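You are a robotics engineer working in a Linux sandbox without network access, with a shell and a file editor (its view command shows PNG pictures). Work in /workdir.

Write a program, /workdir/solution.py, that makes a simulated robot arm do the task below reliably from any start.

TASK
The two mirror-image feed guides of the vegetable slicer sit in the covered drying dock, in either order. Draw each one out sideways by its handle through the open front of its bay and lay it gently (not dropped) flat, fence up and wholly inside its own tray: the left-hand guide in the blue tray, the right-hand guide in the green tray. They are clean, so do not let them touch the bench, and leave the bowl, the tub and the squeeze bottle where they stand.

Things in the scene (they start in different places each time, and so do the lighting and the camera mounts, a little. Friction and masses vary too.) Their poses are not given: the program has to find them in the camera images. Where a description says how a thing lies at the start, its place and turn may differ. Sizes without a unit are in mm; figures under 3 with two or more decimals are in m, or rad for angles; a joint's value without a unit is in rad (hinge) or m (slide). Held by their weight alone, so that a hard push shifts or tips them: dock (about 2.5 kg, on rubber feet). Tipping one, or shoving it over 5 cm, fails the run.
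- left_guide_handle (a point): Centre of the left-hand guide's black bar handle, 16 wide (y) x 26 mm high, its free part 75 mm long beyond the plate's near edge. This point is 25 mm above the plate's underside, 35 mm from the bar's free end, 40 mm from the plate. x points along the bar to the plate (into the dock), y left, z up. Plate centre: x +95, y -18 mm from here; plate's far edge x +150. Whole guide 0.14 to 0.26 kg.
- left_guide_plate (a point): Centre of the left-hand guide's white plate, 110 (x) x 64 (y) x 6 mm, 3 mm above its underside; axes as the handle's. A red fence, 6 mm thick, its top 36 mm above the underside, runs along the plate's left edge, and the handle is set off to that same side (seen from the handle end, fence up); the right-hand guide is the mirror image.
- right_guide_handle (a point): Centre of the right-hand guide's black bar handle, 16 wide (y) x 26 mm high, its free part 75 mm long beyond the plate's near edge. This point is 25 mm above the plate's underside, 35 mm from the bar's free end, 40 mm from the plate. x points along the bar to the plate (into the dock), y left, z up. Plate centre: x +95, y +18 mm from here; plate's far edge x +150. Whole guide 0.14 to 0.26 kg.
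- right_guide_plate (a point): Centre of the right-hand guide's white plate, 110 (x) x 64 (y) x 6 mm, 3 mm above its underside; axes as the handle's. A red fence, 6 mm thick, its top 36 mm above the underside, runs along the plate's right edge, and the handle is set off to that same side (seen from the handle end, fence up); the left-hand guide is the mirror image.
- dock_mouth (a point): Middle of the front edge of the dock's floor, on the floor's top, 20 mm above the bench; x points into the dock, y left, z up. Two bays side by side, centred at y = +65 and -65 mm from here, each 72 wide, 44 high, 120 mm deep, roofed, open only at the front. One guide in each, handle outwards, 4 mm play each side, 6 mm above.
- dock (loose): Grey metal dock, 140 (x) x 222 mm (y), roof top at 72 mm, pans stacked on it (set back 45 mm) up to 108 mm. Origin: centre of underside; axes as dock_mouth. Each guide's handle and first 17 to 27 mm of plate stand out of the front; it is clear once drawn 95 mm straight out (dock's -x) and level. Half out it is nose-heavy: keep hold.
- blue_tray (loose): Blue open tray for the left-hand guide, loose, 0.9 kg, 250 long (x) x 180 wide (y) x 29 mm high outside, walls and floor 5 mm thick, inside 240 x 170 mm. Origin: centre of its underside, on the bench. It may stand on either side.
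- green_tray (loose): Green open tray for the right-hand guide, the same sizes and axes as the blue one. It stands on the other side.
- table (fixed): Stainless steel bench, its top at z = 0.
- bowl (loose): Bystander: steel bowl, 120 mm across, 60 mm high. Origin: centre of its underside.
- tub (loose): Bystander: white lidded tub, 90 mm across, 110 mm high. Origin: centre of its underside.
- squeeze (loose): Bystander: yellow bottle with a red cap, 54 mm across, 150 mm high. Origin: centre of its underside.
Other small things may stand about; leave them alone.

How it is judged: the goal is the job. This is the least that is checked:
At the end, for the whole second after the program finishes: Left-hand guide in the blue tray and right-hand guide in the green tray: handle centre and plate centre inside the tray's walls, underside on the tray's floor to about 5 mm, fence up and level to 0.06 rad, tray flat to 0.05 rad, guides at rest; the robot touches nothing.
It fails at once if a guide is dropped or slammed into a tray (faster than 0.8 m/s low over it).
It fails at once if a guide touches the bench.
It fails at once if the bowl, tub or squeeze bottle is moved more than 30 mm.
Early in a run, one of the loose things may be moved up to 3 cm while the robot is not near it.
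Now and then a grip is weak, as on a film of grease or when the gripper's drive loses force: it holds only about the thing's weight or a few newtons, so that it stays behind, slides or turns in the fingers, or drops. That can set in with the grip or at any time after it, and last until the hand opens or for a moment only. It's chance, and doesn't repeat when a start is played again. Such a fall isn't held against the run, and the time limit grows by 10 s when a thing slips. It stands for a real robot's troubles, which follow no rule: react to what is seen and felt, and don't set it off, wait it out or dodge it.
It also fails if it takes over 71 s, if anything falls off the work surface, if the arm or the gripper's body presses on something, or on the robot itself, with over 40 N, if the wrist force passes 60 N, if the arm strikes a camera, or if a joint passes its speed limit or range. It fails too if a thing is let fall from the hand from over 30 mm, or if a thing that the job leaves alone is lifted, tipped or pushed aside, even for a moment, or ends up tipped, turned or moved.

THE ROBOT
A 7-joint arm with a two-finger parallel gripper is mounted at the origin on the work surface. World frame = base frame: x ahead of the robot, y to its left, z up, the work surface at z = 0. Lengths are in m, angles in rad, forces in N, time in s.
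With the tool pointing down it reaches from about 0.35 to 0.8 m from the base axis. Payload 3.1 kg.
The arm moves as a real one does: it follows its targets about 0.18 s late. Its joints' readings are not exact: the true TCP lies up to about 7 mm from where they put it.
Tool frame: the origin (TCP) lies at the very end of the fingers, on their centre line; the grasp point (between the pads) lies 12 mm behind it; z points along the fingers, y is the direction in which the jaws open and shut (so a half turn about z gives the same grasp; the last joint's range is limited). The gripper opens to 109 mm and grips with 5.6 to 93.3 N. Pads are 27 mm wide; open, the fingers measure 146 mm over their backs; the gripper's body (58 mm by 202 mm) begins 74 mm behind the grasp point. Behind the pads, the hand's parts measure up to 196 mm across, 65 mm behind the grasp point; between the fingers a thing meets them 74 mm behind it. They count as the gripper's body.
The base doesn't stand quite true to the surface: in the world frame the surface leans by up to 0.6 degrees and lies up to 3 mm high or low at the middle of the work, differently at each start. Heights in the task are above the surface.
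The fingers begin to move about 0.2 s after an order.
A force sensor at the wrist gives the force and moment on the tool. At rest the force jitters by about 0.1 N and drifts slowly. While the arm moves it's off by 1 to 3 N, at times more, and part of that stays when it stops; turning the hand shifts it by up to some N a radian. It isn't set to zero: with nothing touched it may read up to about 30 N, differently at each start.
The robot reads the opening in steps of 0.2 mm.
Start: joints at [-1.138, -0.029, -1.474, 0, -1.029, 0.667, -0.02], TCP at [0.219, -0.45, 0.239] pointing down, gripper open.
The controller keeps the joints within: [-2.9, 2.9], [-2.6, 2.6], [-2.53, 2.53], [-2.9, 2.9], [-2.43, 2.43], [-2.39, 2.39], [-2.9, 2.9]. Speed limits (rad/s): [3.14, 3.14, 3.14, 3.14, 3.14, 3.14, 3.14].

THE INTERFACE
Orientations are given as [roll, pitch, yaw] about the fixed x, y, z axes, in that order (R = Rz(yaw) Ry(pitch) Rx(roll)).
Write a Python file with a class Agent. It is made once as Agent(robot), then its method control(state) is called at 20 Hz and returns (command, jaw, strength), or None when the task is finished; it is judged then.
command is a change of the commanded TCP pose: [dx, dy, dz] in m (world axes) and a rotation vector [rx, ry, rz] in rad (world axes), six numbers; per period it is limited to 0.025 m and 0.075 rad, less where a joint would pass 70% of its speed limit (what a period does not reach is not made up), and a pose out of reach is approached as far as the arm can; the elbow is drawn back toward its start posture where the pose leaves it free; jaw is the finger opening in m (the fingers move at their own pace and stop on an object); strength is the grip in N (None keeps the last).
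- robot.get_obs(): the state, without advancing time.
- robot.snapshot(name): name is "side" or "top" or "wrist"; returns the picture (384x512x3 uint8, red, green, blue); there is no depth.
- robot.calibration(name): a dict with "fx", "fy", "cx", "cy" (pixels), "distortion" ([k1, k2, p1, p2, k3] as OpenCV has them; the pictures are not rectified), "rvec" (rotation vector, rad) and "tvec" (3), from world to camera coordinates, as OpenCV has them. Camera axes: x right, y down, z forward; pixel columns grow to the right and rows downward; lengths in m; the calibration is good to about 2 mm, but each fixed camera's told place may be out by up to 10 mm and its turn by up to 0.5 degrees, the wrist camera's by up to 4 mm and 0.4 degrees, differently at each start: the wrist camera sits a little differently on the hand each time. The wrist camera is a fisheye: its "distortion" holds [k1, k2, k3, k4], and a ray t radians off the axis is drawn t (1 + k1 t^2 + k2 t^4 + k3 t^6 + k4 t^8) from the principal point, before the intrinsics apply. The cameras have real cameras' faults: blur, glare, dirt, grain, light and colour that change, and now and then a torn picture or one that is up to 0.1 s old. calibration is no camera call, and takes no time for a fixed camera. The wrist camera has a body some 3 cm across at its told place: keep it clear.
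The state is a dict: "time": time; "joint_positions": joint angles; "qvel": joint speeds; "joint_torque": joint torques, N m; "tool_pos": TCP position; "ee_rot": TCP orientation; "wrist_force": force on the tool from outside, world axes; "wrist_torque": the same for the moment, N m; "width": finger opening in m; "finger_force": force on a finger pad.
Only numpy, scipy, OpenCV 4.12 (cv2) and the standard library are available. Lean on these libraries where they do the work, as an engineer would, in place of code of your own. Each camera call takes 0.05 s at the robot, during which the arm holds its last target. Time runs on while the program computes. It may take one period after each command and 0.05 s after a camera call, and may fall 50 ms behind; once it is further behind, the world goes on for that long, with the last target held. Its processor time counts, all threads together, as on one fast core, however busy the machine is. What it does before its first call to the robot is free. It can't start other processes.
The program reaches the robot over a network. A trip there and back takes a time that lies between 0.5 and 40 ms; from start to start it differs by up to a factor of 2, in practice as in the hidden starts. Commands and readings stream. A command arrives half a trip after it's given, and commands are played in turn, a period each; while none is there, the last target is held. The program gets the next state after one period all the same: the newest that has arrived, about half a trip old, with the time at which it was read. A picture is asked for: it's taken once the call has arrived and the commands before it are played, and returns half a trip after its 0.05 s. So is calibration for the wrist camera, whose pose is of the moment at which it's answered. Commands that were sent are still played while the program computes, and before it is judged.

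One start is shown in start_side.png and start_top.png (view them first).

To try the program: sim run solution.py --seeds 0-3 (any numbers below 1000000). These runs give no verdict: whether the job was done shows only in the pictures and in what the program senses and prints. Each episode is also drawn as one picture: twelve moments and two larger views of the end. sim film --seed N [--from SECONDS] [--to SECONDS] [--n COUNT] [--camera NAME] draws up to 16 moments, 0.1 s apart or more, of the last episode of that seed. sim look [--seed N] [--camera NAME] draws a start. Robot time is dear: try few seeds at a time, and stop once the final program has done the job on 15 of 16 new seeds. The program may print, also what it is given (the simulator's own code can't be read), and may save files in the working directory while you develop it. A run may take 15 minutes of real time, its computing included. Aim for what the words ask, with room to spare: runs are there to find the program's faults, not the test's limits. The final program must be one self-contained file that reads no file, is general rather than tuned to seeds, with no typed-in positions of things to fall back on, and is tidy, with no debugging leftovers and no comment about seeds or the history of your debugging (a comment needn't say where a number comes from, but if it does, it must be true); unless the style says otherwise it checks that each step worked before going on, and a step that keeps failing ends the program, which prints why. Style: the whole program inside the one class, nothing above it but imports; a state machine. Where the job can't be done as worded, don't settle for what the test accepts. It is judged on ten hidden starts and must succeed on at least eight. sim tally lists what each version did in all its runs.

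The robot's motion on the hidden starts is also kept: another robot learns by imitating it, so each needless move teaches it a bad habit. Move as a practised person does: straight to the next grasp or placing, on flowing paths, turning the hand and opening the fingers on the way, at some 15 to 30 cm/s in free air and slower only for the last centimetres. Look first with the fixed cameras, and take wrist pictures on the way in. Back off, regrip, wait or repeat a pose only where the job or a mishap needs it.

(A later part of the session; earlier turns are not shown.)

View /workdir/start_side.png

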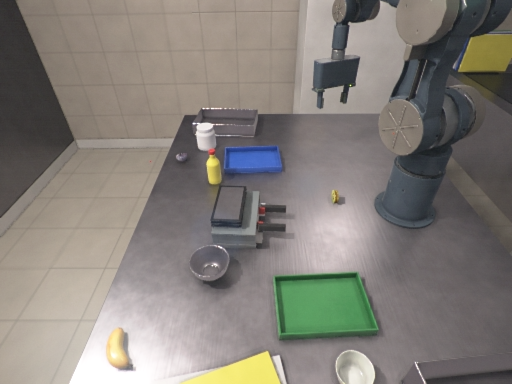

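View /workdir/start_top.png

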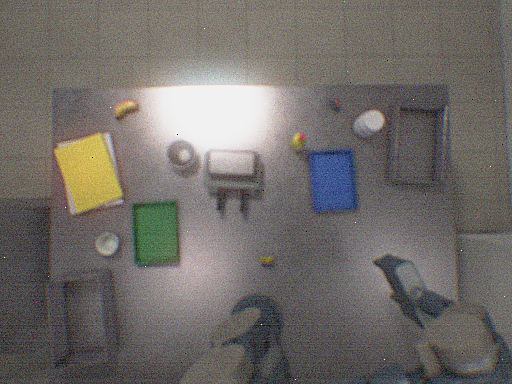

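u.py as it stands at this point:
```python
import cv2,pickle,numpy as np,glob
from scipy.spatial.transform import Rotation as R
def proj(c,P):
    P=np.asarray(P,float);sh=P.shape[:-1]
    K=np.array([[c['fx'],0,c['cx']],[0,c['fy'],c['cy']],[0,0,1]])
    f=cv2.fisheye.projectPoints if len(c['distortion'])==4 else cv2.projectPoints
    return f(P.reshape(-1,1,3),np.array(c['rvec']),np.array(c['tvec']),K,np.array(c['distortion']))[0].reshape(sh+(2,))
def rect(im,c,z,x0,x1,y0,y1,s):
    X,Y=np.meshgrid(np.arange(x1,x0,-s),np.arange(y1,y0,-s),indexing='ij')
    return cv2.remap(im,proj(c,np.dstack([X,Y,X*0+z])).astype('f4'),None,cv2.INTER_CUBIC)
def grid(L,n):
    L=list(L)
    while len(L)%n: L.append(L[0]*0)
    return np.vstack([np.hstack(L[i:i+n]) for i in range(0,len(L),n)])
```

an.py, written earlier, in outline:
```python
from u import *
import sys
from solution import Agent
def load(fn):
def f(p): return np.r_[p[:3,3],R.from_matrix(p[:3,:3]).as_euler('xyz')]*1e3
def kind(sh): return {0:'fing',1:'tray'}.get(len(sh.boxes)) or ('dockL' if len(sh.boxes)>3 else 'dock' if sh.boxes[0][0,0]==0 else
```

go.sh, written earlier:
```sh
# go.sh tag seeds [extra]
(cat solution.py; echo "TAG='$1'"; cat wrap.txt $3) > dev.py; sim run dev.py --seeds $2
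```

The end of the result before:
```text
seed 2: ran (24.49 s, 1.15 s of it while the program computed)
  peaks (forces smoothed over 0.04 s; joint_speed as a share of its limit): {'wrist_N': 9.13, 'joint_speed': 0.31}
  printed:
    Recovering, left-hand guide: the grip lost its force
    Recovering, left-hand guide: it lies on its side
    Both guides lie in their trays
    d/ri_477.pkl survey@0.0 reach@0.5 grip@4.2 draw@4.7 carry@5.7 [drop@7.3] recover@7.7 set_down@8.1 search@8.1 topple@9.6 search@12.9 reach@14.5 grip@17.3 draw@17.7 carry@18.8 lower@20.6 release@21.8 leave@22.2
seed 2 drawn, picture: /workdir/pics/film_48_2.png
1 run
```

```bash
cd /workdir; sim run solution.py --seeds 100-107 | tee o1.txt | grep -v "drawn\|printed"; cat > ends.py <<'E'
from u import *
import sys,re
L=[]
for fn in re.findall(r'picture: (\S+)',open(sys.argv[1]).read()):
    im=cv2.imread(fn);t=cv2.resize(im[770:1030,690:1110],None,fx=2.2,fy=2.2,interpolation=cv2.INTER_CUBIC);L.append(cv2.putText(t,fn[-7:-4],(5,30),0,1,(255,0,255),2))
cv2.imwrite('a.png',cv2.resize(grid(L,2),None,fx=.85,fy=.85))
E
python3 ends.py o1.txt
```

View /workdir/a.png

```text
seed 100: ran (29.85 s, 1.14 s of it while the program computed)
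  peaks (forces smoothed over 0.04 s; joint_speed as a share of its limit): {'wrist_N': 19.25, 'joint_speed': 0.34}
    Recovering, right-hand guide: the grip lost its force
    Recovering, left-hand guide: the grip lost its force
    Both guides lie in their trays
seed 101: ran (20.87 s, 0.61 s of it while the program computed)
  peaks (forces smoothed over 0.04 s; joint_speed as a share of its limit): {'wrist_N': 12.62, 'joint_speed': 0.23}
    Both guides lie in their trays
seed 102: ran (20.1 s, 0.37 s of it while the program computed)
  peaks (forces smoothed over 0.04 s; joint_speed as a share of its limit): {'wrist_N': 14.22, 'joint_speed': 0.31}
    Both guides lie in their trays
seed 103: ran (21.81 s, 0.47 s of it while the program computed)
  peaks (forces smoothed over 0.04 s; joint_speed as a share of its limit): {'wrist_N': 9.77, 'joint_speed': 0.3}
    Recovering, left-hand guide: the grip lost its force
    Both guides lie in their trays
seed 104: ran (19.42 s, 0.55 s of it while the program computed)
  peaks (forces smoothed over 0.04 s; joint_speed as a share of its limit): {'wrist_N': 13.29, 'joint_speed': 0.32}
    Both guides lie in their trays
seed 105: ran (21.68 s, 0.58 s of it while the program computed)
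  peaks (forces smoothed over 0.04 s; joint_speed as a share of its limit): {'wrist_N': 10.86, 'joint_speed': 0.28}
    Recovering, right-hand guide: the grip lost its force
    Both guides lie in their trays
seed 106: ran (20.03 s, 0.48 s of it while the program computed)
  peaks (forces smoothed over 0.04 s; joint_speed as a share of its limit): {'wrist_N': 9.3, 'joint_speed': 0.3}
    Recovering, right-hand guide: it moved in the fingers
    Both guides lie in their trays
seed 107: ran (20.23 s, 0.54 s of it while the program computed)
  peaks (forces smoothed over 0.04 s; joint_speed as a share of its limit): {'wrist_N': 11.44, 'joint_speed': 0.28}
    Both guides lie in their trays
8 run
```

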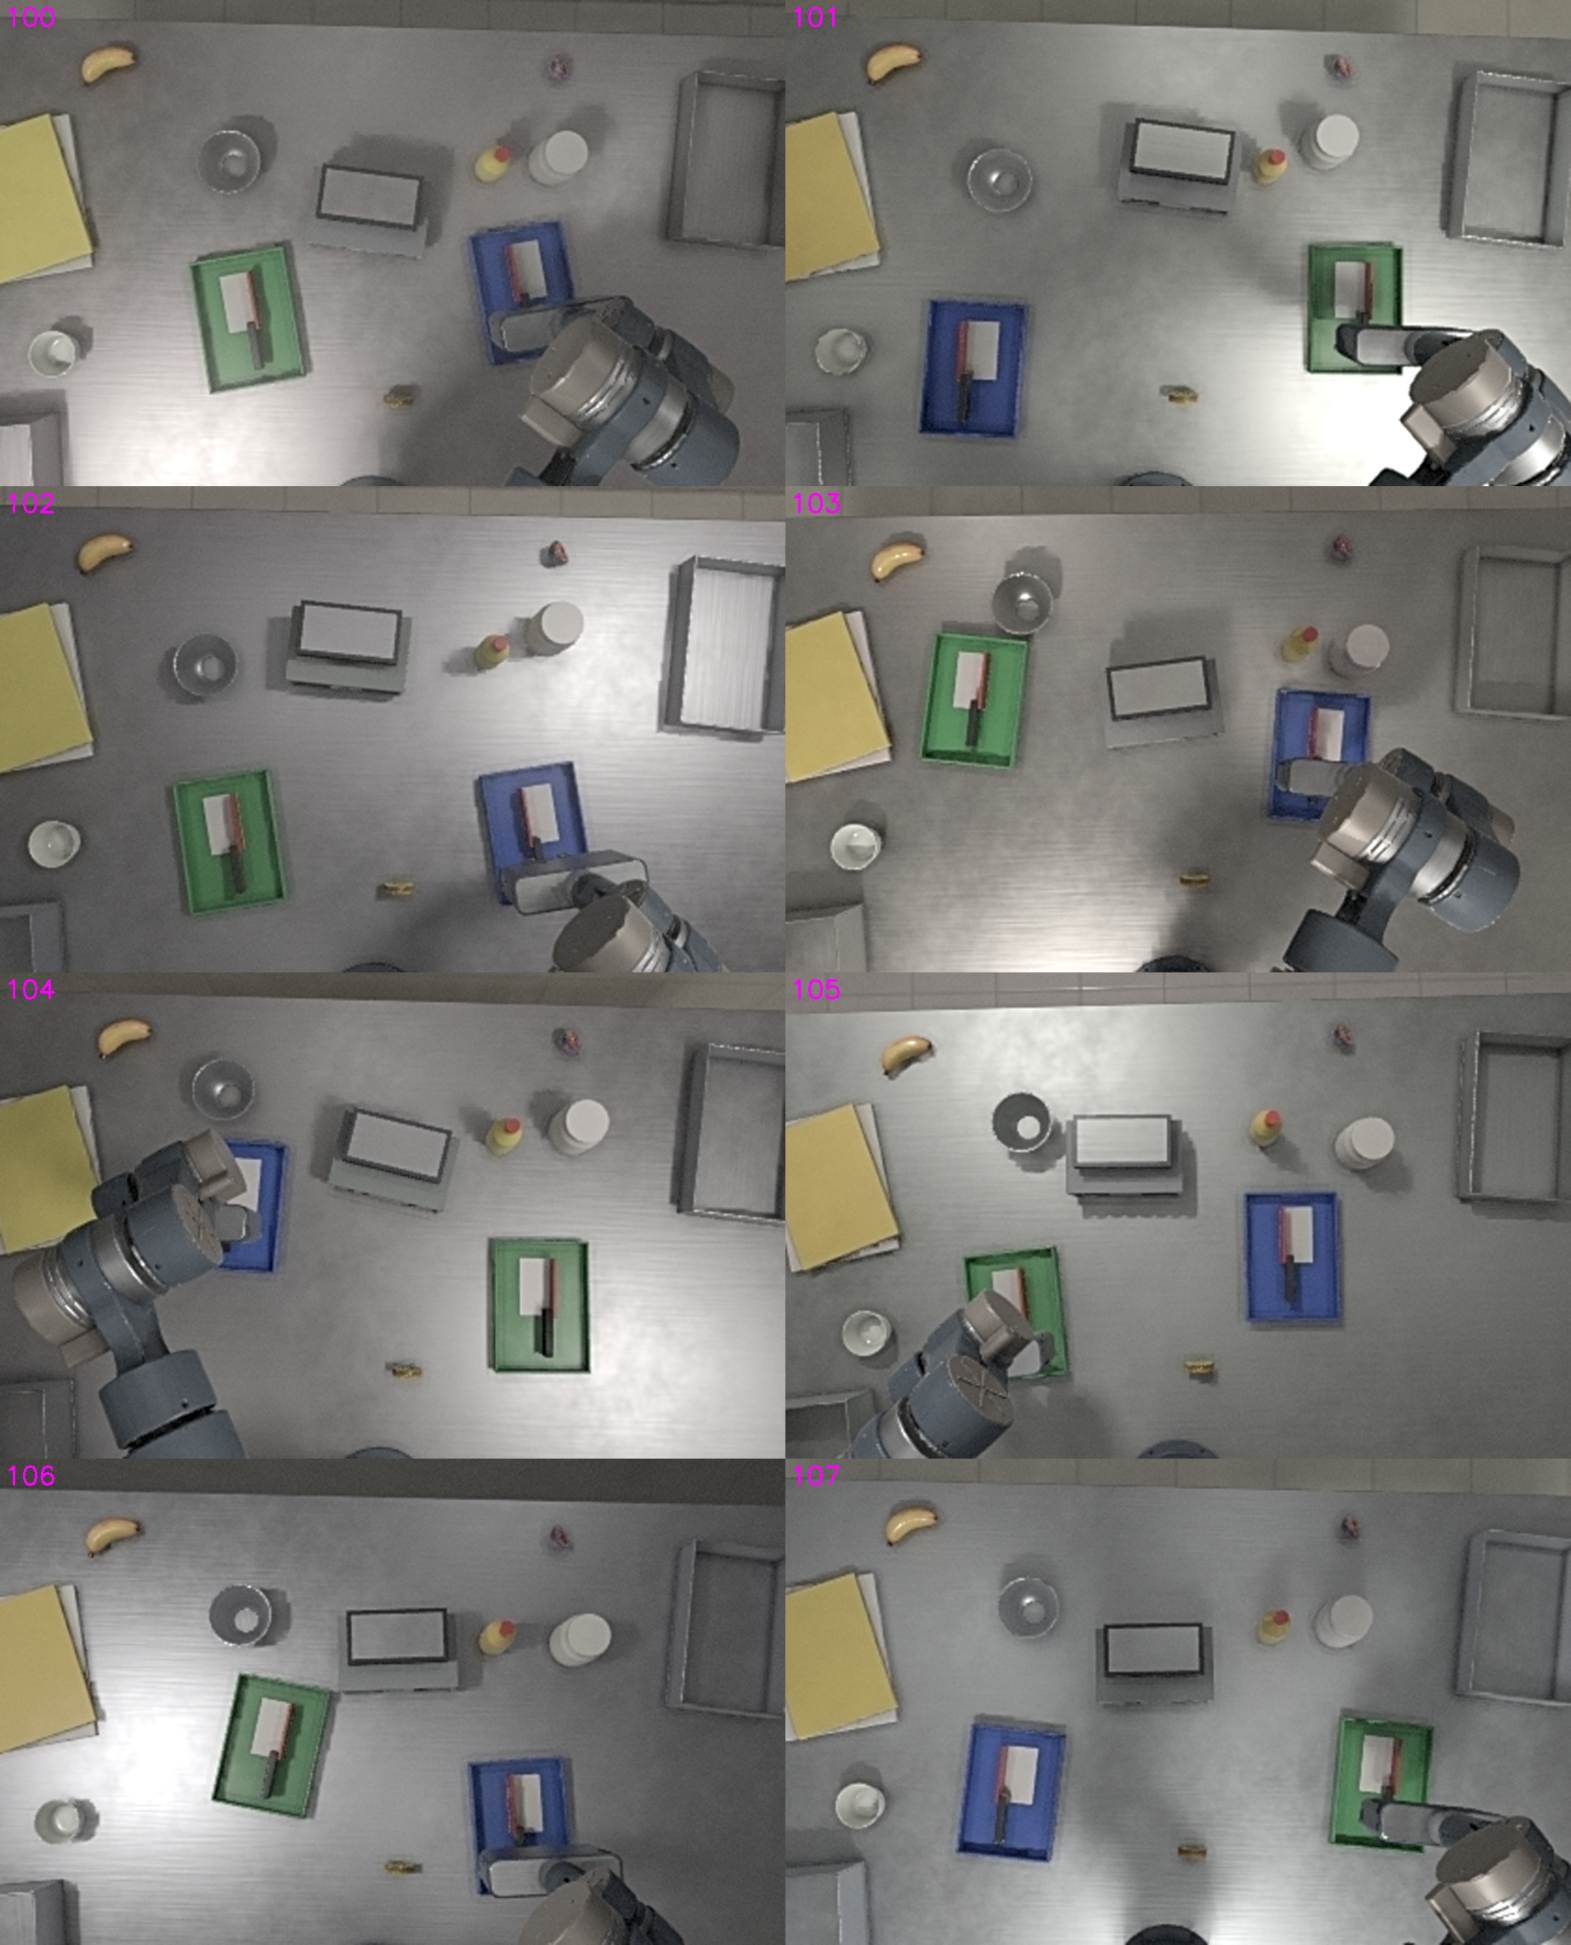

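```bash
cd /workdir; sim tally | tail -2; python3 - <<'E'
from an import *
for fn in sorted(glob.glob('d/r*_*.pkl')):
    d=pickle.load(open(fn,'rb'));L=d['log']
    x=[(l[1]['time'],l[0],l[1]['finger_force']) for i,l in enumerate(L) if l[0] in('draw','carry','lower','lift') and all(k[3] and k[3][2]==80 and k[3][1]==0 for k in L[i-7:i+1]) and l[1]['finger_force']<76]
    if x: print(fn,len(x),x[0],x[-1],min(a[2] for a in x))
E
sim film --seed 100 --from 4 --to 26 --n 16 --camera side | tee /tmp/o; cp $(awk '{print $2}' /tmp/o) a.png;sim film --seed 106 --from 5 --to 9.5 --n 16 --camera wrist | tee /tmp/o; cp $(awk '{print $2}' /tmp/o) b.png
```

View /workdir/a.png

View /workdir/b.png

```text
version 12, dev.py: 1 runs, on seeds 2; peak wrist force 9 N, highest fall 42 mm, largest shift of a thing to be left alone 0 mm
version 13, solution.py as it stands: 8 runs, on seeds 100-107; peak wrist force 19 N, highest fall 0 mm, largest shift of a thing to be left alone 0 mm
d/rd_6553.pkl 1 (5.1917, 'draw', 25.300371944904327) (5.1917, 'draw', 25.300371944904327) 25.300371944904327
d/re_6553.pkl 15 (5.3083, 'draw', 17.51879185438156) (12.8583, 'carry', 0.0) 0.0
d/rf_6553.pkl 23 (11.2, 'draw', 21.487630605697632) (17.9, 'carry', 67.66087889671326) 21.487630605697632
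d/rg_5876.pkl 5 (11.0667, 'lift', 66.23645067214966) (11.2667, 'lift', 62.40124225616455) 62.40124225616455
picture: /workdir/pics/part_3_100.png
picture: /workdir/pics/part_4_106.png
```

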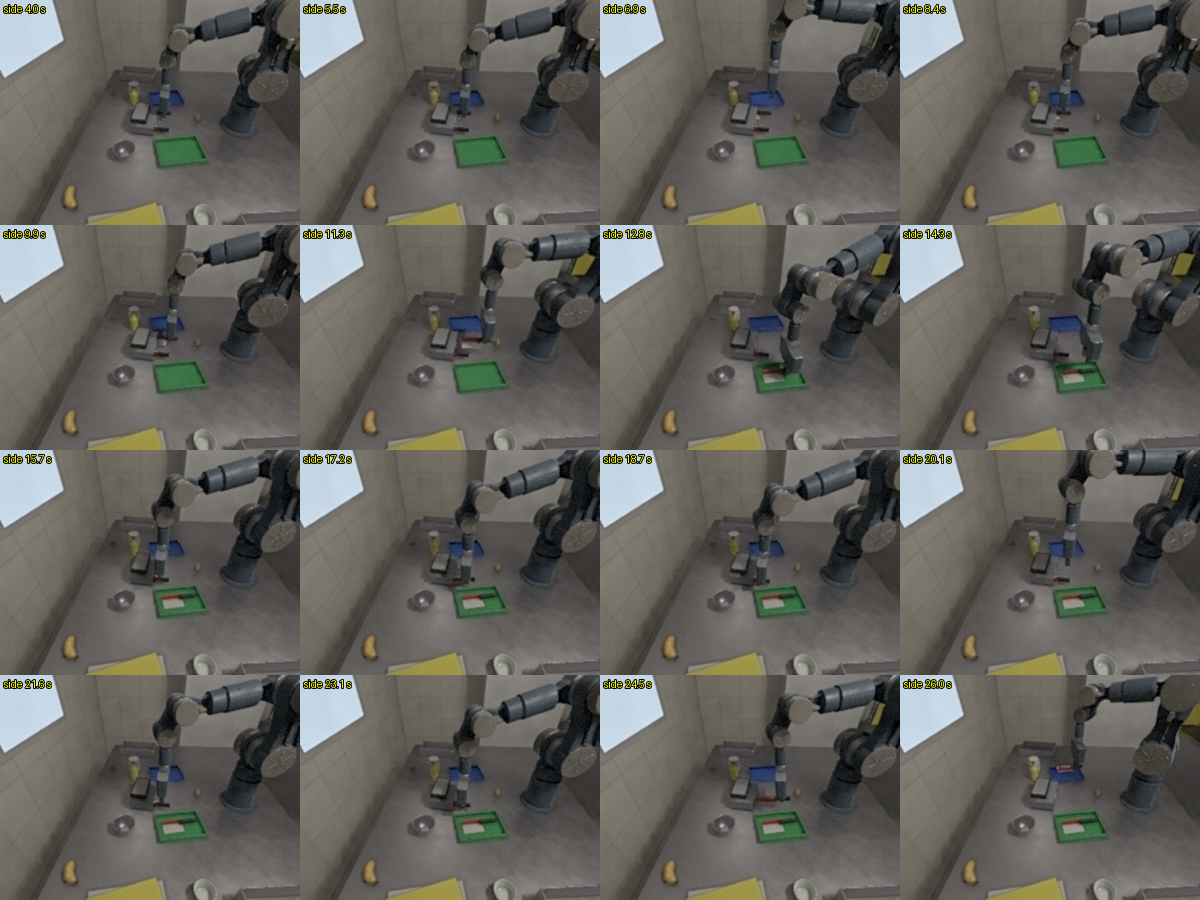

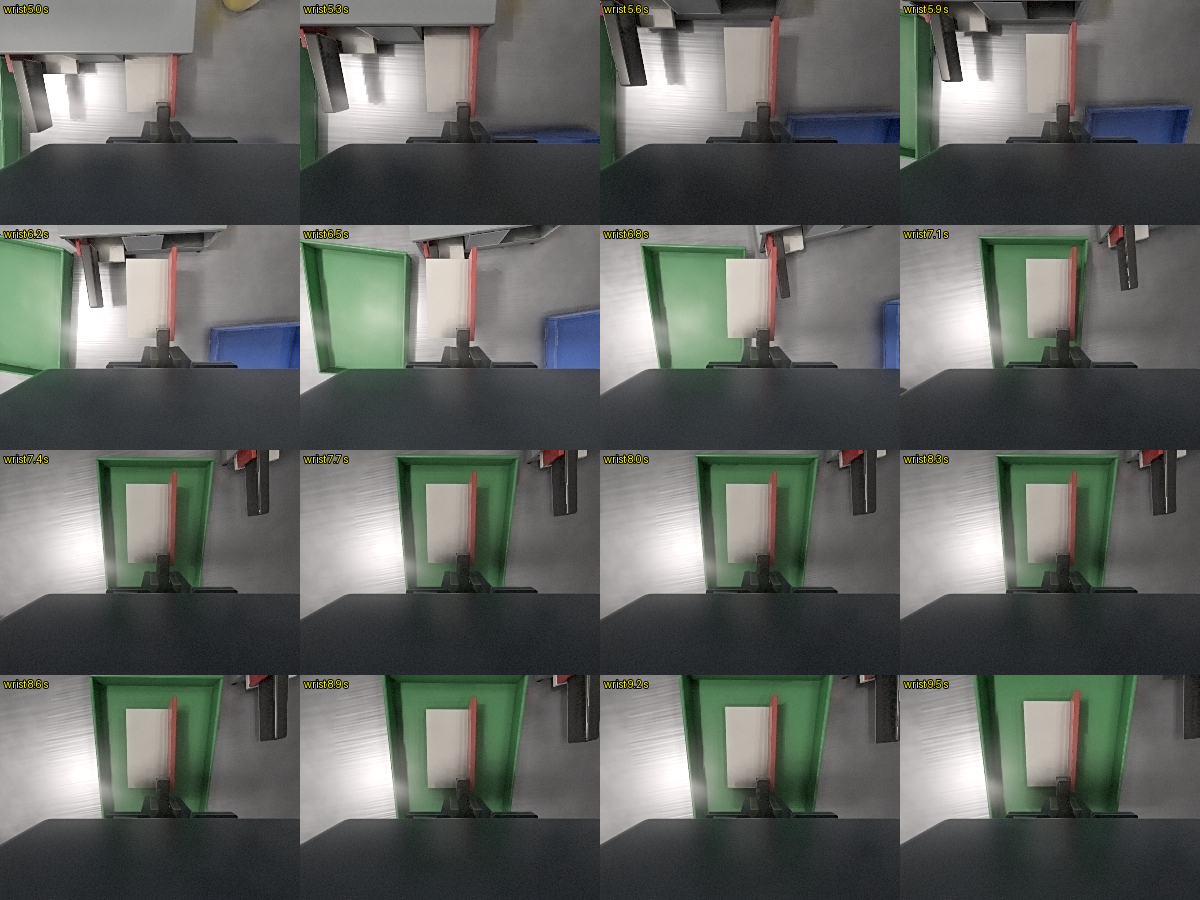

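```bash
cd /workdir && cat solution.py
```

```bash
cd /workdir && cat go.sh ed.py ends.py; ls; cat i1.txt; cat o1.txt 2>/dev/null | head -60
```

```text
import itertools
from types import SimpleNamespace

import cv2
import numpy as np
from scipy.interpolate import BPoly, make_interp_spline
from scipy.spatial.transform import Rotation, Slerp
from scipy.stats import qmc


class Agent:
    """Moves the two feed guides from the drying dock to their trays.

    A state machine. Each state is a generator that yields one command per period and returns
    the next state, or None at the end:

        survey -> (reach -> grip -> draw -> carry -> lower -> release) for each guide -> leave

    After a mishap:

        recover -> slide_back -> grip       the guide is still in its bay
        recover -> lift -> carry            it has shifted in the fingers, but they hold it
        recover -> set_down -> search       they do not hold it
        search -> reach -> grip -> lift     it lies somewhere (topple first, if on its side)

    Poses are 4x4 matrices. Things are found by matching box outlines to edges in the pictures.
    """

    PERIOD = 0.05
    UP = np.array([0.0, 0.0, 1.0])

    # Tints: how a thing's log colour differs from that of its surroundings.
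    DARK, LIGHT, EITHER = (-1 / 3,) * 3, (1 / 3,) * 3, (0, 0, 0)
    RED, GREEN, BLUE = (1, -0.5, -0.5), (-0.5, 1, -0.5), (-0.7, -0.3, 1)
    CLEAR_EDGE = 0.04       # contrast per pixel that counts as half an edge
    GOOD_FIT = 0.30         # lowest outline score that is trusted
    CLEAR_FIT = 0.40        # the same after a wide search
    CELL = 0.005            # pitch of the bench grid
    WRIST_ROWS = 250        # the gripper's body fills the wrist picture below this row
    SHUTTER_LEAD = 0.05     # a picture is taken to be this much older than the state after it

    START_TCP = (0.219, -0.45, 0.239)                   # the arm's target before the first command
    GRASP = np.array([[-1, 0, 0, 0.016], [0, 1, 0, 0], [0, 0, -1, 0.014], [0, 0, 0, 1.0]])  # tool in guide
    PADS = np.array([0, 0, -0.012])                     # grasp point in the tool frame
    HELD_SPAN = (0.012, 0.002, 0.006, 0.01, 0.1, 0.015)  # search range for a guide in the fingers
    # How a loose guide may lie, flat or propped on an edge: height, roll, pitch.
    LIES = ((0.003, 0, 0), (0.022, 0, 0.15), (0.002, 0, -0.2), (0.015, 0.35, 0), (0.015, -0.35, 0))
    GUIDE_NOSE = 0.150      # the plate's far edge, from the handle point
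    FLAT_DEPTH = 0.070      # with its nose this far in, a guide lies flat on the bay's floor
    TRAY_INSIDE = (0.120, 0.085)    # half sizes
    JAW_OPEN = 0.044
    GRIP_FORCE, PIVOT_FORCE = 80.0, 12.0
    FAST, SLOW, DRAW, TOUCH = 0.27, 0.08, 0.11, 0.012   # speeds
    ACCELERATION, TURN_RATE = 0.6, 1.0
    MAX_MISHAPS = 5         # per guide

    def __init__(self, robot):
        self.robot = robot
        cv2.setNumThreads(1)
        self.scatter = 2 * qmc.Sobol(6, scramble=False).random(2048) - 1
        xs, ys = self.CELL * np.arange(40, 180), self.CELL * np.arange(-130, 130)
        self.grid = np.stack(np.broadcast_arrays(xs[:, None], ys, 0.0), axis=-1)
        self.empty_dock = self.dock_shape()
        self.hand_shape = self.box_shape([((-0.035, 0.035), (-0.105, 0.105), (-0.21, -0.07), self.EITHER),
                                          ((-0.045, 0.045), (-0.045, 0.045), (-0.55, -0.21), self.EITHER)], 1)
        self.guides = [self.make_guide("left-hand", 1, 2, self.BLUE),
                       self.make_guide("right-hand", -1, 1, self.GREEN)]
        self.guide = None           # the guide being worked on
        self.held = None            # its pose in the tool frame
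        self.slips = 0              # how often the present grip has given trouble
        self.dock = self.order = self.tall_things = None
        self.mount = self.wrist_lens = None
        self.state = self.target = self.path = None
        self.rest_force = self.rest_torque = self.squeeze = None    # readings that changes are felt against
        self.camera_shift = {"side": np.zeros(3), "top": np.zeros(3)}
        self.jaw, self.strength = 0.109, self.GRIP_FORCE
        self.machine = self.run()

    def make_guide(self, name, side, channel, tint):
        tray_shape = self.box_shape([((-0.125, 0.125), (-0.090, 0.090), (0, 0.029), tint)], 0.008)
        corners = list(itertools.product((0.040, self.GUIDE_NOSE), (-0.050 * side, 0.014 * side), [0]))
        return SimpleNamespace(
            name=name, side=side, shape=self.guide_shape(side), corners=np.array([*corners, (-0.035, 0, 0.012)]),
            pose=None, docked=True, placed=False, mishaps=0,
            tray=SimpleNamespace(shape=tray_shape, channel=channel, pose=None))

    def control(self, state):
        self.state = state
        return next(self.machine, None)

    def run(self):
        step = self.survey
        while step is not None:
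            step = yield from step()

    def mishap(self, reason, remedy):
        """The state that deals with a failed step, or None once it has failed too often."""
        self.guide.mishaps += 1
        give_up = self.guide.mishaps > self.MAX_MISHAPS
        print(f"{'Stopping' if give_up else 'Recovering'}, {self.guide.name} guide: {reason}")
        return None if give_up else remedy

    # ------------------------------------------------------------------ states

    def survey(self):
        """Find the things with the fixed cameras and true up the wrist camera on the fingertips."""
        for _ in range(3):
            views = self.fixed_views()
            self.dock, merit, self.order = self.scan_for_dock(views)
            merits = [merit]
            for guide in self.guides:
                guide.pose = self.dock @ self.seat(guide.side, self.order)
                guide.tray.pose, merit = self.scan_for_tray(views, guide.tray.channel)
                merits.append(merit)
            if min(merits) > 0.2 and self.calibrate_wrist():
                self.tall_things = [(self.scan_for_tub(views), 0.045), (self.scan_for_bottle(views), 0.027)]
                self.target = self.frame(self.START_TCP, self.UP * self.heading(self.tool_pose()))
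                self.target = self.target @ self.frame(turn=(np.pi, 0, 0))
                self.guide = min(itertools.permutations(self.guides), key=self.tour_length)[0]
                return self.reach
            yield np.zeros(6), self.jaw, None
        print("Stopping: the cameras do not show the dock, both trays and the fingers")
        return None

    def reach(self):
        """Swing over to the handle and down around it, aiming with the wrist camera on the way."""
        grasp = self.grasp_pose()
        start, end = self.target[:3, 3], grasp[:3, 3]
        arch = min(0.12, 0.5 * np.linalg.norm((end - start)[:2]))
        swing = [end + (0.06 + arch) * self.UP, end + 0.06 * self.UP]
        legs = []
        if start[2] < 0.08:
            legs = [([start + 0.04 * self.UP], self.FAST, None)]
            swing.insert(0, start + (0.07 + arch) * self.UP)
        self.plan([*legs, (swing, self.FAST, grasp), ([end], self.SLOW, None)])
        self.jaw = self.JAW_OPEN

        yield from self.follow(until=0.125)
        self.aim_at_handle()
        yield from self.follow(until=0.045)
        for _ in range(4):
            if self.aim_at_handle() and self.aim_error() < 0.010:
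                break
            yield from self.pause(6)
        else:
            return self.mishap("its handle is not where expected", self.search)

        self.rest_force = self.state["wrist_force"]
        for command in self.follow():
            yield command
            if np.linalg.norm(self.push()) > 10:
                yield from self.back_off()
                return self.mishap("the fingers met something on the way down", self.search)
        return self.grip

    def grip(self):
        """Close on the handle. Meanwhile look at the tray again, for it may have been moved."""
        self.jaw, self.strength = 0.0, self.GRIP_FORCE
        yield from self.pause(1)
        free = [self.state]
        self.refresh_tray()
        for _ in range(20):
            width = self.state["width"]
            if width > 0.022:
                free.append(self.state)
            yield from self.pause(1)
            if self.state["finger_force"] > 0.5 * self.GRIP_FORCE and abs(self.state["width"] - width) < 0.0003:
                break
        self.rest_force = np.mean([state["wrist_force"] for state in free], axis=0)
        self.rest_torque = np.mean([state["wrist_torque"] for state in free], axis=0)
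        self.squeeze, self.slips = self.state["finger_force"], 0
        if not 0.012 < self.state["width"] < 0.020:
            return self.mishap("the fingers missed its handle", self.search)
        if self.squeeze < 0.5 * self.GRIP_FORCE:
            yield from self.let_go()
            return self.mishap("the fingers closed without force", self.grip)
        bar = self.frame((self.GRASP[0, 3], 0, 0.025))
        pitch = -np.arcsin(self.guide.pose[2, 0]) if abs(self.guide.pose[2, 0]) > 0.08 else 0
        self.held = np.linalg.inv(self.GRASP) @ bar @ self.frame(turn=(0, pitch, 0)) @ np.linalg.inv(bar)
        return self.draw if self.guide.docked else self.lift

    def draw(self):
        """Draw the guide out, giving way to the bay's walls. Check the grip while the bay still helps."""
        legs, attitude = self.draw_legs()
        self.plan_carry(legs, attitude)
        out, upright = self.path.leg_ends[1], attitude[2, 2] < -0.999
        moments, checked = [], False
        for command in self.follow(until=self.path.length - out):
            yield command
            push = self.push()
            for axis in self.dock[:3, 1:3].T:
                self.path.aim[:3] += 5e-5 * axis * (push @ axis - np.clip(push @ axis, -5, 5))
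            moments.append((self.state["wrist_torque"] - self.rest_torque) @ self.dock[:3, 1])
            trouble = self.felt_trouble()
            if not (trouble or checked) and self.path.done > out - 0.035:
                checked = True
                if upright and len(moments) > 10 and max(moments[-4:]) < 0.02:
                    trouble = "the grip does not lift its nose"
                elif not self.held_view():
                    trouble = "it stays behind in the fingers"
            if trouble:
                yield from self.back_off()
                return self.mishap(trouble, self.recover)
        return self.carry

    def lift(self):
        """Set off for the tray with a guide that is held outside the dock."""
        self.rest_force, self.squeeze = self.state["wrist_force"], self.state["finger_force"]
        self.strength = self.GRIP_FORCE
        self.plan_carry([self.rising_leg(0.045 - self.clearance())], self.target)
        if not (yield from self.rise()):
            return self.mishap("it does not come up freely", self.set_down)
        return self.carry

    def carry(self):
        """Arc over to the tray, watching the guide in the fingers and then the tray below."""
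        arc_start = self.path.length - self.path.leg_ends[-3] - 0.01
        looks = [arc_start, 0.11, 0.045] if arc_start > 0.15 else [0.11, 0.045]
        twists, view = [], None
        for command in self.follow(until=0.033):
            yield command
            self.guide.docked &= self.nose_depth(self.tool_pose() @ self.held) > 0
            twists.append(self.state["wrist_torque"][2])
            trouble = self.felt_trouble()
            if abs(twists[-1] - np.median(twists[-7:])) > 0.17:
                trouble = "its nose caught on something"
            if trouble:
                yield from self.back_off()
                return self.mishap(trouble, self.recover)
            if view and len(looks) < 2:
                if not self.sight_tray(view, view.tool @ self.held) and looks:
                    self.refresh_tray(["side"])
                    self.sight_tray(view, view.tool @ self.held)
                self.aim(self.landing(self.tray_spot())[0])
                view = None
            elif looks and self.remaining() < looks[0]:
                looks.pop(0)
                view = self.held_view()
                if not view:
                    yield from self.back_off()
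                    return self.mishap("it moved in the fingers", self.recover)
        return self.lower

    def lower(self):
        """Lower the guide until the tray's floor takes its weight."""
        spot = self.tray_spot()
        _, flat = self.landing(spot)
        touched = yield from self.lay_down(spot)
        if not self.holding():
            return self.mishap("it left the fingers", self.search)
        if not touched:
            return self.mishap("the tray's floor was not felt", self.search)
        if self.target[2, 3] > flat[2, 3] + 0.015:
            self.refresh_tray()
            self.relocate_held()
            return self.mishap("it came down on the tray's rim", self.lift)
        self.held = np.linalg.inv(flat) @ spot
        return self.release

    def release(self):
        """Let go, and check that the guide lies flat and wholly inside its tray."""
        guide = self.guide
        yield from self.let_go()
        for _ in range(2):
            view = self.wrist_view()
            guide.pose, score = self.fit(view, guide.shape, guide.pose, (0.008, 0.008, 0.006, 0.05, 0.05, 0.05))
            self.sight_tray(view, guide.pose)
            guide.placed = score > self.GOOD_FIT and self.lies_in_tray()
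            if guide.placed:
                break
        else:
            return self.mishap("it does not lie flat inside its tray", self.search)
        return self.next_job()

    def leave(self):
        """Lift the hand clear of the last guide."""
        self.plan([([self.target[:3, 3] + 0.07 * self.UP], self.FAST, None)])
        yield from self.follow()
        yield from self.pause(3)
        print("Both guides lie in their trays")
        return None

    def recover(self):
        """The grip is in doubt. Return the guide to its bay, or raise it clear and go on if it stays put."""
        self.slips += 1
        if self.guide.docked:
            yield from self.settle()
            self.guide.docked = self.nose_depth(self.target @ self.held) > 0.002
        if not self.holding():
            return self.search
        if self.guide.docked:
            return self.slide_back
        over_tray = self.over_tray()
        if not over_tray:
            self.plan([self.rising_leg(self.dock[2, 3] + 0.11 - self.target[2, 3])])
            if not (yield from self.rise()):
                return self.set_down
        yield from self.settle()
        seen = self.holding() and self.relocate_held()
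        yield from self.pause(1)
        if seen and not over_tray and self.slips < 3 and self.clearance() > 0.008 and self.held_view():
            self.refresh_tray()
            return self.lift
        return self.set_down

    def slide_back(self):
        """Push the guide back until its bay carries it, open the hand and take the handle afresh."""
        guide = self.guide
        self.relocate_held()
< truncated lines 310-855 >
..., np.array(end, float)
        length = np.linalg.norm(end - start)
        count = max(1, round(length / spacing))
        return [[start + (end - start) * (i + 0.5) / count, (end - start) / length, *normals, tint]
                for i in range(count)]

    def box_shape(self, parts, spacing):
        boxes, rows, axes = [], [], np.eye(3)
        for *extents, tint in parts:
            box = np.sort(np.array(extents, float), axis=1).T
            boxes.append(box)
            for k, i, j in itertools.product(range(3), (0, 1), (0, 1)):
                a, b = (k + 1) % 3, (k + 2) % 3
                ends = box.copy()
                ends[:, a], ends[:, b] = box[i, a], box[j, b]
                normals = axes[a] * (2 * i - 1), axes[b] * (2 * j - 1)
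                rows += self.edge(*ends, normals, tint, np.resize(spacing, 3)[k])
        return SimpleNamespace(boxes=boxes, edges=np.array(rows))

    def guide_shape(self, side):
        """Handle, plate and fence. The origin is under the handle point, level with the underside."""
        return self.box_shape([
            ((-0.035, 0.051), (-0.0072, 0.0072), (0.012, 0.038), self.DARK),
            ((0.040, 0.150), (-0.0503 * side, 0.014 * side), (0, 0.006), self.LIGHT),
            ((0.041, 0.149), (0.0076 * side, 0.0134 * side), (0.006, 0.036), self.RED)], (0.006, 0.002, 0.005))

    def dock_shape(self):
        """Roof, pans and the top pan's face. The origin is on the bench under the mouth."""
        return self.box_shape([
            ((0, 0.140), (-0.111, 0.111), (0.064, 0.072), self.EITHER),
            ((0.045, 0.140), (-0.091, 0.091), (0.072, 0.108), self.DARK),
            ((0.053, 0.132), (-0.083, 0.083), (0.108, 0.1085), self.LIGHT)], 0.008)

    def finger_shape(self, width):
        """The fingertips' outline as the wrist camera sees it, in the tool frame."""
        outline = [((-0.0115, 0, 0), (-0.0115, 0.009, 0), (-1, 0, 0)),
                   ((-0.0125, 0.009, 0), (-0.0125, 0.0157, 0), (-1, 0, 0)),
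                   ((-0.0125, 0.0157, 0), (-0.0125, 0.0185, -0.045), (-1, 1, 0)),
                   ((0.002, 0.005, 0), (0.010, 0, 0), (-1, -1, 0))]
        boxes, rows = [], []
        for side in (1, -1):
            mirror, root = np.array([1, side, 1]), np.array([0, width / 2, 0])
            boxes.append(np.sort((root + [(-0.015, 0, -0.08), (0.015, 0.020, 0)]) * mirror, axis=0))
            for start, end, outward in outline:
                normals = 0.1 * mirror * outward - self.UP, 0.1 * mirror * outward + self.UP
                rows += self.edge((root + start) * mirror, (root + end) * mirror, normals, self.EITHER, 0.0015)
        return SimpleNamespace(boxes=boxes, edges=np.array(rows))

    def seat(self, side, order):
        """A guide's nominal pose in the dock. Order +1 puts the left-hand guide in the left bay."""
        return self.frame((-0.062, side * (0.065 * order + 0.018), 0.020))

    def loaded_dock_shape(self, order):
        boxes, edges = list(self.empty_dock.boxes), [self.empty_dock.edges]
        for guide in self.guides:
            if guide.docked:
                shift = self.seat(guide.side, order)[:3, 3]
                rows = guide.shape.edges.copy()
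                rows[:, 0] += shift
                edges.append(rows[rows[:, 0, 0] < 0])
                boxes += [box + shift for box in guide.shape.boxes]
        return SimpleNamespace(boxes=boxes, edges=np.concatenate(edges))

    # ------------------------------------------------------------------ vision

    def make_view(self, picture, lens, pose=None):
        """A picture in log colour, with its camera's lens and pose."""
        if pose is None:
            pose = np.linalg.inv(self.frame(lens["tvec"], lens["rvec"]))
        image = np.log(cv2.GaussianBlur(picture.astype(np.float32), (0, 0), 0.8) + 12)
        return SimpleNamespace(image=image, lens=lens, pose=pose, rows=len(picture), screens=[])

    def fixed_views(self, cameras=("side", "top")):
        return [self.make_view(self.robot.snapshot(name), self.robot.calibration(name)) for name in cameras]

    def wrist_view(self):
        """A wrist picture, posed where the hand was when it was taken."""
        before = self.robot.get_obs()
        picture = self.robot.snapshot("wrist")
        after = self.state = self.robot.get_obs()
        share = 1 - self.SHUTTER_LEAD / max(after["time"] - before["time"], self.PERIOD)
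        step = share * self.offset(self.tool_pose(before), self.tool_pose(after))
        tool = self.tool_pose(before) @ self.frame(step[:3], step[3:])
        view = self.make_view(picture, self.wrist_lens, tool @ self.mount)
        view.tool, view.rows = tool, self.WRIST_ROWS
        view.screens = [(self.finger_shape(after["width"]), tool)]
        return view

    def project(self, view, points):
        lens = view.lens
        matrix = np.array([[lens["fx"], 0, lens["cx"]], [0, lens["fy"], lens["cy"]], [0, 0, 1]])
        distortion = np.array(lens["distortion"], float)
        model = cv2.fisheye if len(distortion) == 4 else cv2
        local = self.apply(np.linalg.inv(view.pose), points)
        pixels = model.projectPoints(local.reshape(-1, 1, 3), np.zeros(3), np.zeros(3), matrix, distortion)[0]
        return pixels.reshape(*local.shape[:-1], 2)

    def visible_outline(self, view, shape, pose, screens):
        """The rows of a shape's edge table that lie on a box's silhouette and are not hidden."""
        rows = shape.edges
        sight = self.apply(np.linalg.inv(pose), view.pose[:3, 3]) - rows[:, 0]
        rows = rows[np.sum(sight * rows[:, 2], axis=1) * np.sum(sight * rows[:, 3], axis=1) < 0]
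        points = self.apply(pose, rows[:, 0])
        pixels = self.project(view, points)
        keep = np.all((pixels > 3) & (pixels < (view.image.shape[1] - 4, view.rows - 4)), axis=1)
        for screen, place in [(shape, pose), *view.screens, *screens]:
            inverse = np.linalg.inv(place)
            start = self.apply(inverse, points)
            ray = self.apply(inverse, view.pose[:3, 3]) - start + 1e-12
            for low, high in screen.boxes:
                hits = np.sort([(low + 2e-4 - start) / ray, (high - 2e-4 - start) / ray], axis=0)
                keep &= hits[1].min(axis=1) < np.maximum(hits[0].max(axis=1), 0)
        return rows[keep]

    def edge_profiles(self, view, rows, pose, span):
        """Contrast across each edge point, pixel by pixel, and the pixels it moves per pose change."""
        points = rows[:, 0]
        nudges = [0 * points, rows[:, 1], rows[:, 2] + rows[:, 3]]
        nudges += [axis + 0 * points for axis in np.eye(3)] + [np.cross(axis, points) for axis in np.eye(3)]
        pixels = self.project(view, self.apply(pose, points + 1e-4 * np.array(nudges)))
        rates = (pixels[1:] - pixels[0]) / 1e-4
        normal = rates[0][:, ::-1] * (1, -1)
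        normal /= np.linalg.norm(normal, axis=1, keepdims=True) + 1e-9
        normal *= np.sign(np.sum(normal * rates[1], axis=1, keepdims=True))
        jacobian = np.sum(rates[2:] * normal, axis=2).T
        reach = int(min(np.max(np.abs(jacobian) @ span), 120)) + 4
        lines = pixels[0][:, None] + np.arange(-reach, reach + 1)[:, None] * normal[:, None]
        colours = cv2.remap(view.image[:view.rows], lines.astype(np.float32), None, cv2.INTER_LINEAR,
                            borderMode=cv2.BORDER_REPLICATE)
        steps = -np.gradient(colours, axis=1)
        tinted = np.einsum("ijk,ik->ij", steps, rows[:, 4]).clip(0)
        plain = np.linalg.norm(steps, axis=2) / np.sqrt(3)
        return np.where(rows[:, 4].any(axis=1)[:, None], tinted, plain), jacobian, reach

    def fit(self, view, shape, guess, span, screens=(), search=True):
        """Match a shape's outline to a picture, within +-span (x, y, z, turns; own axes) of a guess.

        Returns the pose and a score from 0 to 1 for how clearly the outline shows there.
        """
        span = np.array(span, float) + 1e-6
        pose, score = guess, 0.0
        for scale in (1, 0.25, 0, 0) if search else (0, 0):
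            rows = self.visible_outline(view, shape, pose, screens)
            if len(rows) < 15:
                return guess, 0.0
            contrast, jacobian, reach = self.edge_profiles(view, rows, pose, span * scale)
            drift = self.offset(guess, pose) / span
            if scale:
                step = self.search_step(contrast, jacobian * span, reach, drift, scale)
            else:
                step, score = self.polish_step(contrast, jacobian * span, reach, drift)
            pose = pose @ self.frame(*np.split(step * span, 2))
        return pose, score

    def search_step(self, contrast, jacobian, reach, drift, scale):
        """Coarse-to-fine sampling for the pose change that puts most edge points on contrast."""
        evidence = (contrast / (contrast + self.CLEAR_EDGE)).astype(np.float32) ** 2
        lever = np.median(np.linalg.norm(jacobian, axis=1))
        starts = np.arange(len(evidence)) * evidence.shape[1]
        best = np.zeros((1, 6))
        for spread, count in zip(scale * 0.4 ** np.arange(3), (2048, 512, 512)):
            slack = 2 * int(0.15 * spread * lever) + 1
            blurred = cv2.blur(cv2.dilate(evidence, np.ones((1, slack))), (slack, 1))
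            trials = np.resize(best, (count, 6)) + spread * self.scatter[:count]
            columns = (trials @ jacobian.T + (reach + 0.5)).astype(np.int32).clip(0, 2 * reach)
            merit = blurred.take(starts + columns).mean(axis=1) - 0.01 * np.sum((trials + drift) ** 2, axis=1)
            best = trials[np.argsort(-merit)[:8]]
        return best[0]

    def polish_step(self, contrast, jacobian, reach, drift):
        """Robust least squares onto the nearest contrast peaks; what is not seen stays as guessed."""
        index = np.arange(len(contrast))
        peak = contrast[:, 2:-2].argmax(axis=1) + 2
        left, top, right = (contrast[index, peak + k] for k in (-1, 0, 1))
        shift = peak - reach + np.clip(0.5 * (right - left) / np.maximum(2 * top - left - right, 1e-6), -1, 1)
        evidence = top / (top + self.CLEAR_EDGE)
        step = np.zeros(6)
        for _ in range(4):
            support = evidence / (1 + ((jacobian @ step - shift) / 1.5) ** 2)
            weighted = jacobian.T * support ** 2
            step = np.linalg.solve(weighted @ jacobian + 8 * np.eye(6), weighted @ shift - 8 * drift)
        return step, support.mean()

    def plan_view(self, view, height):
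        """The picture redrawn on the bench grid, as if all it shows lay at the given height."""
        knots = cv2.resize(self.grid, None, fx=0.25, fy=0.25, interpolation=cv2.INTER_AREA)
        pixels = self.project(view, knots + height * self.UP).astype(np.float32)
        pixels = cv2.resize(pixels, self.grid.shape[1::-1])
        return cv2.remap(view.image[:view.rows], pixels, None, cv2.INTER_LINEAR, borderMode=cv2.BORDER_REPLICATE)

    def dark_lines(self, view, height, size):
        grey = cv2.GaussianBlur(self.plan_view(view, height).mean(axis=2), (0, 0), 0.6)
        return cv2.morphologyEx(grey, cv2.MORPH_BLACKHAT, np.ones((size, size))).clip(0, 0.4)

    @staticmethod
    def purity(image, channel):
        """By how much one colour channel exceeds both others."""
        return (image[..., channel] - np.maximum(image[..., channel - 1], image[..., channel - 2])).clip(0, 0.4)

    def purity_at(self, view, points, channel):
        pixels = self.project(view, points).astype(np.float32)[None]
        return self.purity(cv2.remap(view.image, pixels, None, cv2.INTER_LINEAR), channel)[0]

    def scan(self, layers, headings):
        """Best place on the bench for a pattern. A layer is (map, pattern points, weight)."""
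        half = int(max(np.hypot(*points.T).max() for _, points, _ in layers) / self.CELL) + 1
        results = []
        for heading in headings:
            turn, merit = self.frame(turn=self.UP * heading)[:2, :2], 0
            for chart, points, weight in layers:
                kernel = np.zeros((2 * half + 1, 2 * half + 1), np.float32)
                cells = np.rint(points @ turn.T / self.CELL).astype(int) + half
                np.add.at(kernel, tuple(cells.T), weight / len(points))
                merit = merit + cv2.filter2D(chart, -1, kernel, borderType=cv2.BORDER_CONSTANT)
            place = self.grid.reshape(-1, 3)[merit.argmax()]
            results.append((self.frame(place, self.UP * heading), merit.max()))
        return max(results, key=lambda result: result[1])

    @staticmethod
    def rectangle(half_x, half_y):
        corners = np.array([(1, 1), (1, -1), (-1, -1), (-1, 1)]) * (half_x, half_y)
        return np.linspace(corners, np.roll(corners, 1, axis=0), 20, endpoint=False).reshape(-1, 2)

    def scan_for_dock(self, views):
        """Rough dock pose and guide order, from the pans' dark rim and the two dark handles."""
        rims = sum(self.dark_lines(view, 0.108, 5) for view in views)
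        bars = sum(self.dark_lines(view, 0.048, 13) for view in views)
        results = []
        for order in (1, -1):
            handles = [self.seat(side, order)[:2, 3] + self.rectangle(0.035, 0.002) for side in (1, -1)]
            layers = [(rims, self.rectangle(0.044, 0.087) + (0.0925, 0), 1), (bars, np.vstack(handles), 0.6)]
            results.append((*self.scan(layers, np.linspace(-0.7, 0.7, 21)), order))
        return max(results, key=lambda result: result[1])

    def scan_for_tray(self, views, channel):
        colour = sum(self.purity(self.plan_view(view, 0.02), channel) for view in views)
        inside = np.vstack([self.rectangle(0.115, 0.080), self.rectangle(0.080, 0.045)])
        layers = [(colour, inside, 1), (colour, self.rectangle(0.140, 0.105), -1)]
        return self.scan(layers, np.linspace(-1.5, 1.5, 21))

    def scan_for_tub(self, views):
        """The place where a lid-sized disc is lighter than its surroundings on most sides."""
        merit = 0
        for view in views:
            grey = cv2.blur(self.plan_view(view, 0.108).min(axis=2), (3, 3))
            for angle in np.linspace(0, 2 * np.pi, 16, endpoint=False):
                ray = np.array([np.cos(angle), np.sin(angle)]) / self.CELL
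                inner, outer = (np.roll(grey, np.rint(r * ray).astype(int), (0, 1)) for r in (0.028, 0.060))
                merit = merit + np.tanh((np.minimum(inner, grey) - outer) / 0.2)
        return self.grid.reshape(-1, 3)[merit.argmax()]

    def scan_for_bottle(self, views):
        """The place with a red cap over a yellow body."""
        merit = 1
        for view in views:
            body = self.plan_view(view, 0.08)
            yellow = (body[..., :2].min(axis=2) - body[..., 2]).clip(0, 0.4)
            red = self.purity(self.plan_view(view, 0.14), 0)
            merit = merit * cv2.blur(yellow + 0.02, (7, 7)) * cv2.blur(red ** 2 + 0.002, (7, 7))
        return self.grid.reshape(-1, 3)[(merit - 3 * cv2.blur(merit, (25, 25))).argmax()]
```

```text
# go.sh tag seeds [extra]
(cat solution.py; echo "TAG='$1'"; cat wrap.txt $3) > dev.py; sim run dev.py --seeds $2
import re
class S:
    def __init__(s): s.t=open('solution.py').read()
    def rep(s,a,b):
        assert s.t.count(a)==1,(s.t.count(a),a); s.t=s.t.replace(a,b)
    def meth(s,name,new):
        i=s.t.index('    def %s('%name); m=re.compile(r'\n\n    (def |@|# ---)').search(s.t,i)
        s.t=s.t[:i]+new.strip('\n')+(s.t[m.start():] if m else '\n')
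    def save(s): open('solution.py','w').write(s.t)
from u import *
import sys,re
L=[]
for fn in re.findall(r'picture: (\S+)',open(sys.argv[1]).read()):
    im=cv2.imread(fn);t=cv2.resize(im[770:1030,690:1110],None,fx=2.2,fy=2.2,interpolation=cv2.INTER_CUBIC);L.append(cv2.putText(t,fn[-7:-4],(5,30),0,1,(255,0,255),2))
cv2.imwrite('a.png',cv2.resize(grid(L,2),None,fx=.85,fy=.85))
a.png
an.py
b.png
c.py
d
dev.py
ed.py
ends.py
go.sh
head.txt
i1.txt
inj.txt
main.txt
o1.txt
pics
probe.py
probe2.py
side.png
solution.py
start_side.png
start_top.png
t1.py
t2.py
t3.py
t4.py
t5.py
t6.py
top.png
u.py
vision.txt
wrap.txt
    # fault injection for testing the recovery states
    phase=0;mask=False
    def felt_trouble(s):
        if s.mask and s.state['finger_force']>1: s.state=dict(s.state,finger_force=80.)
        return super().felt_trouble()
    def inject(s,c):
        kind,where,dist,dur=PLAN[int(abs(s.log[0][1]['wrist_force'][0])*1000)] if s.log else (0,0,0,0)
        t=s.state['time']
        if s.phase==0 and s.sname==where and (s.path.done>dist if dist>=0 else s.remaining()<-dist): s.phase=1;s.t0=t;s.msgs.append('[%s@%.1f]'%(kind,t));s.mask=kind in('grease','loose')
        if s.phase==1:
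            if t>s.t0+dur or c[1]>.02: s.phase=2
            else: return (c[0],.022,c[2]) if kind=='drop' else (c[0],.0155,5.6) if kind=='loose' else (c[0],c[1],5.6)
        return c
PLAN={477:('drop','carry',-.13,.4),5876:('drop','draw',.085,.4),14508:('weak','draw',.04,99),2976:('weak','carry',.22,99),3482:('loose','draw',0,99),6553:('drop','draw',.04,.4)}
seed 100: ran (29.85 s, 1.14 s of it while the program computed)
  peaks (forces smoothed over 0.04 s; joint_speed as a share of its limit): {'wrist_N': 19.25, 'joint_speed': 0.34}
  printed:
    Recovering, right-hand guide: the grip lost its force
    Recovering, left-hand guide: the grip lost its force
    Both guides lie in their trays
seed 101: ran (20.87 s, 0.61 s of it while the program computed)
  peaks (forces smoothed over 0.04 s; joint_speed as a share of its limit): {'wrist_N': 12.62, 'joint_speed': 0.23}
  printed:
    Both guides lie in their trays
seed 102: ran (20.1 s, 0.37 s of it while the program computed)
  peaks (forces smoothed over 0.04 s; joint_speed as a share of its limit): {'wrist_N': 14.22, 'joint_speed': 0.31}
  printed:
    Both guides lie in their trays
seed 103: ran (21.81 s, 0.47 s of it while the program computed)
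  peaks (forces smoothed over 0.04 s; joint_speed as a share of its limit): {'wrist_N': 9.77, 'joint_speed': 0.3}
  printed:
    Recovering, left-hand guide: the grip lost its force
    Both guides lie in their trays
seed 104: ran (19.42 s, 0.55 s of it while the program computed)
  peaks (forces smoothed over 0.04 s; joint_speed as a share of its limit): {'wrist_N': 13.29, 'joint_speed': 0.32}
  printed:
    Both guides lie in their trays
seed 105: ran (21.68 s, 0.58 s of it while the program computed)
  peaks (forces smoothed over 0.04 s; joint_speed as a share of its limit): {'wrist_N': 10.86, 'joint_speed': 0.28}
  printed:
    Recovering, right-hand guide: the grip lost its force
    Both guides lie in their trays
seed 106: ran (20.03 s, 0.48 s of it while the program computed)
  peaks (forces smoothed over 0.04 s; joint_speed as a share of its limit): {'wrist_N': 9.3, 'joint_speed': 0.3}
  printed:
    Recovering, right-hand guide: it moved in the fingers
    Both guides lie in their trays
seed 107: ran (20.23 s, 0.54 s of it while the program computed)
  peaks (forces smoothed over 0.04 s; joint_speed as a share of its limit): {'wrist_N': 11.44, 'joint_speed': 0.28}
  printed:
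    Both guides lie in their trays
seed 100 drawn, picture: /workdir/pics/film_56_100.png
seed 101 drawn, picture: /workdir/pics/film_56_101.png
seed 102 drawn, picture: /workdir/pics/film_56_102.png
seed 103 drawn, picture: /workdir/pics/film_56_103.png
seed 104 drawn, picture: /workdir/pics/film_56_104.png
seed 105 drawn, picture: /workdir/pics/film_56_105.png
seed 106 drawn, picture: /workdir/pics/film_56_106.png
seed 107 drawn, picture: /workdir/pics/film_56_107.png
8 run
```

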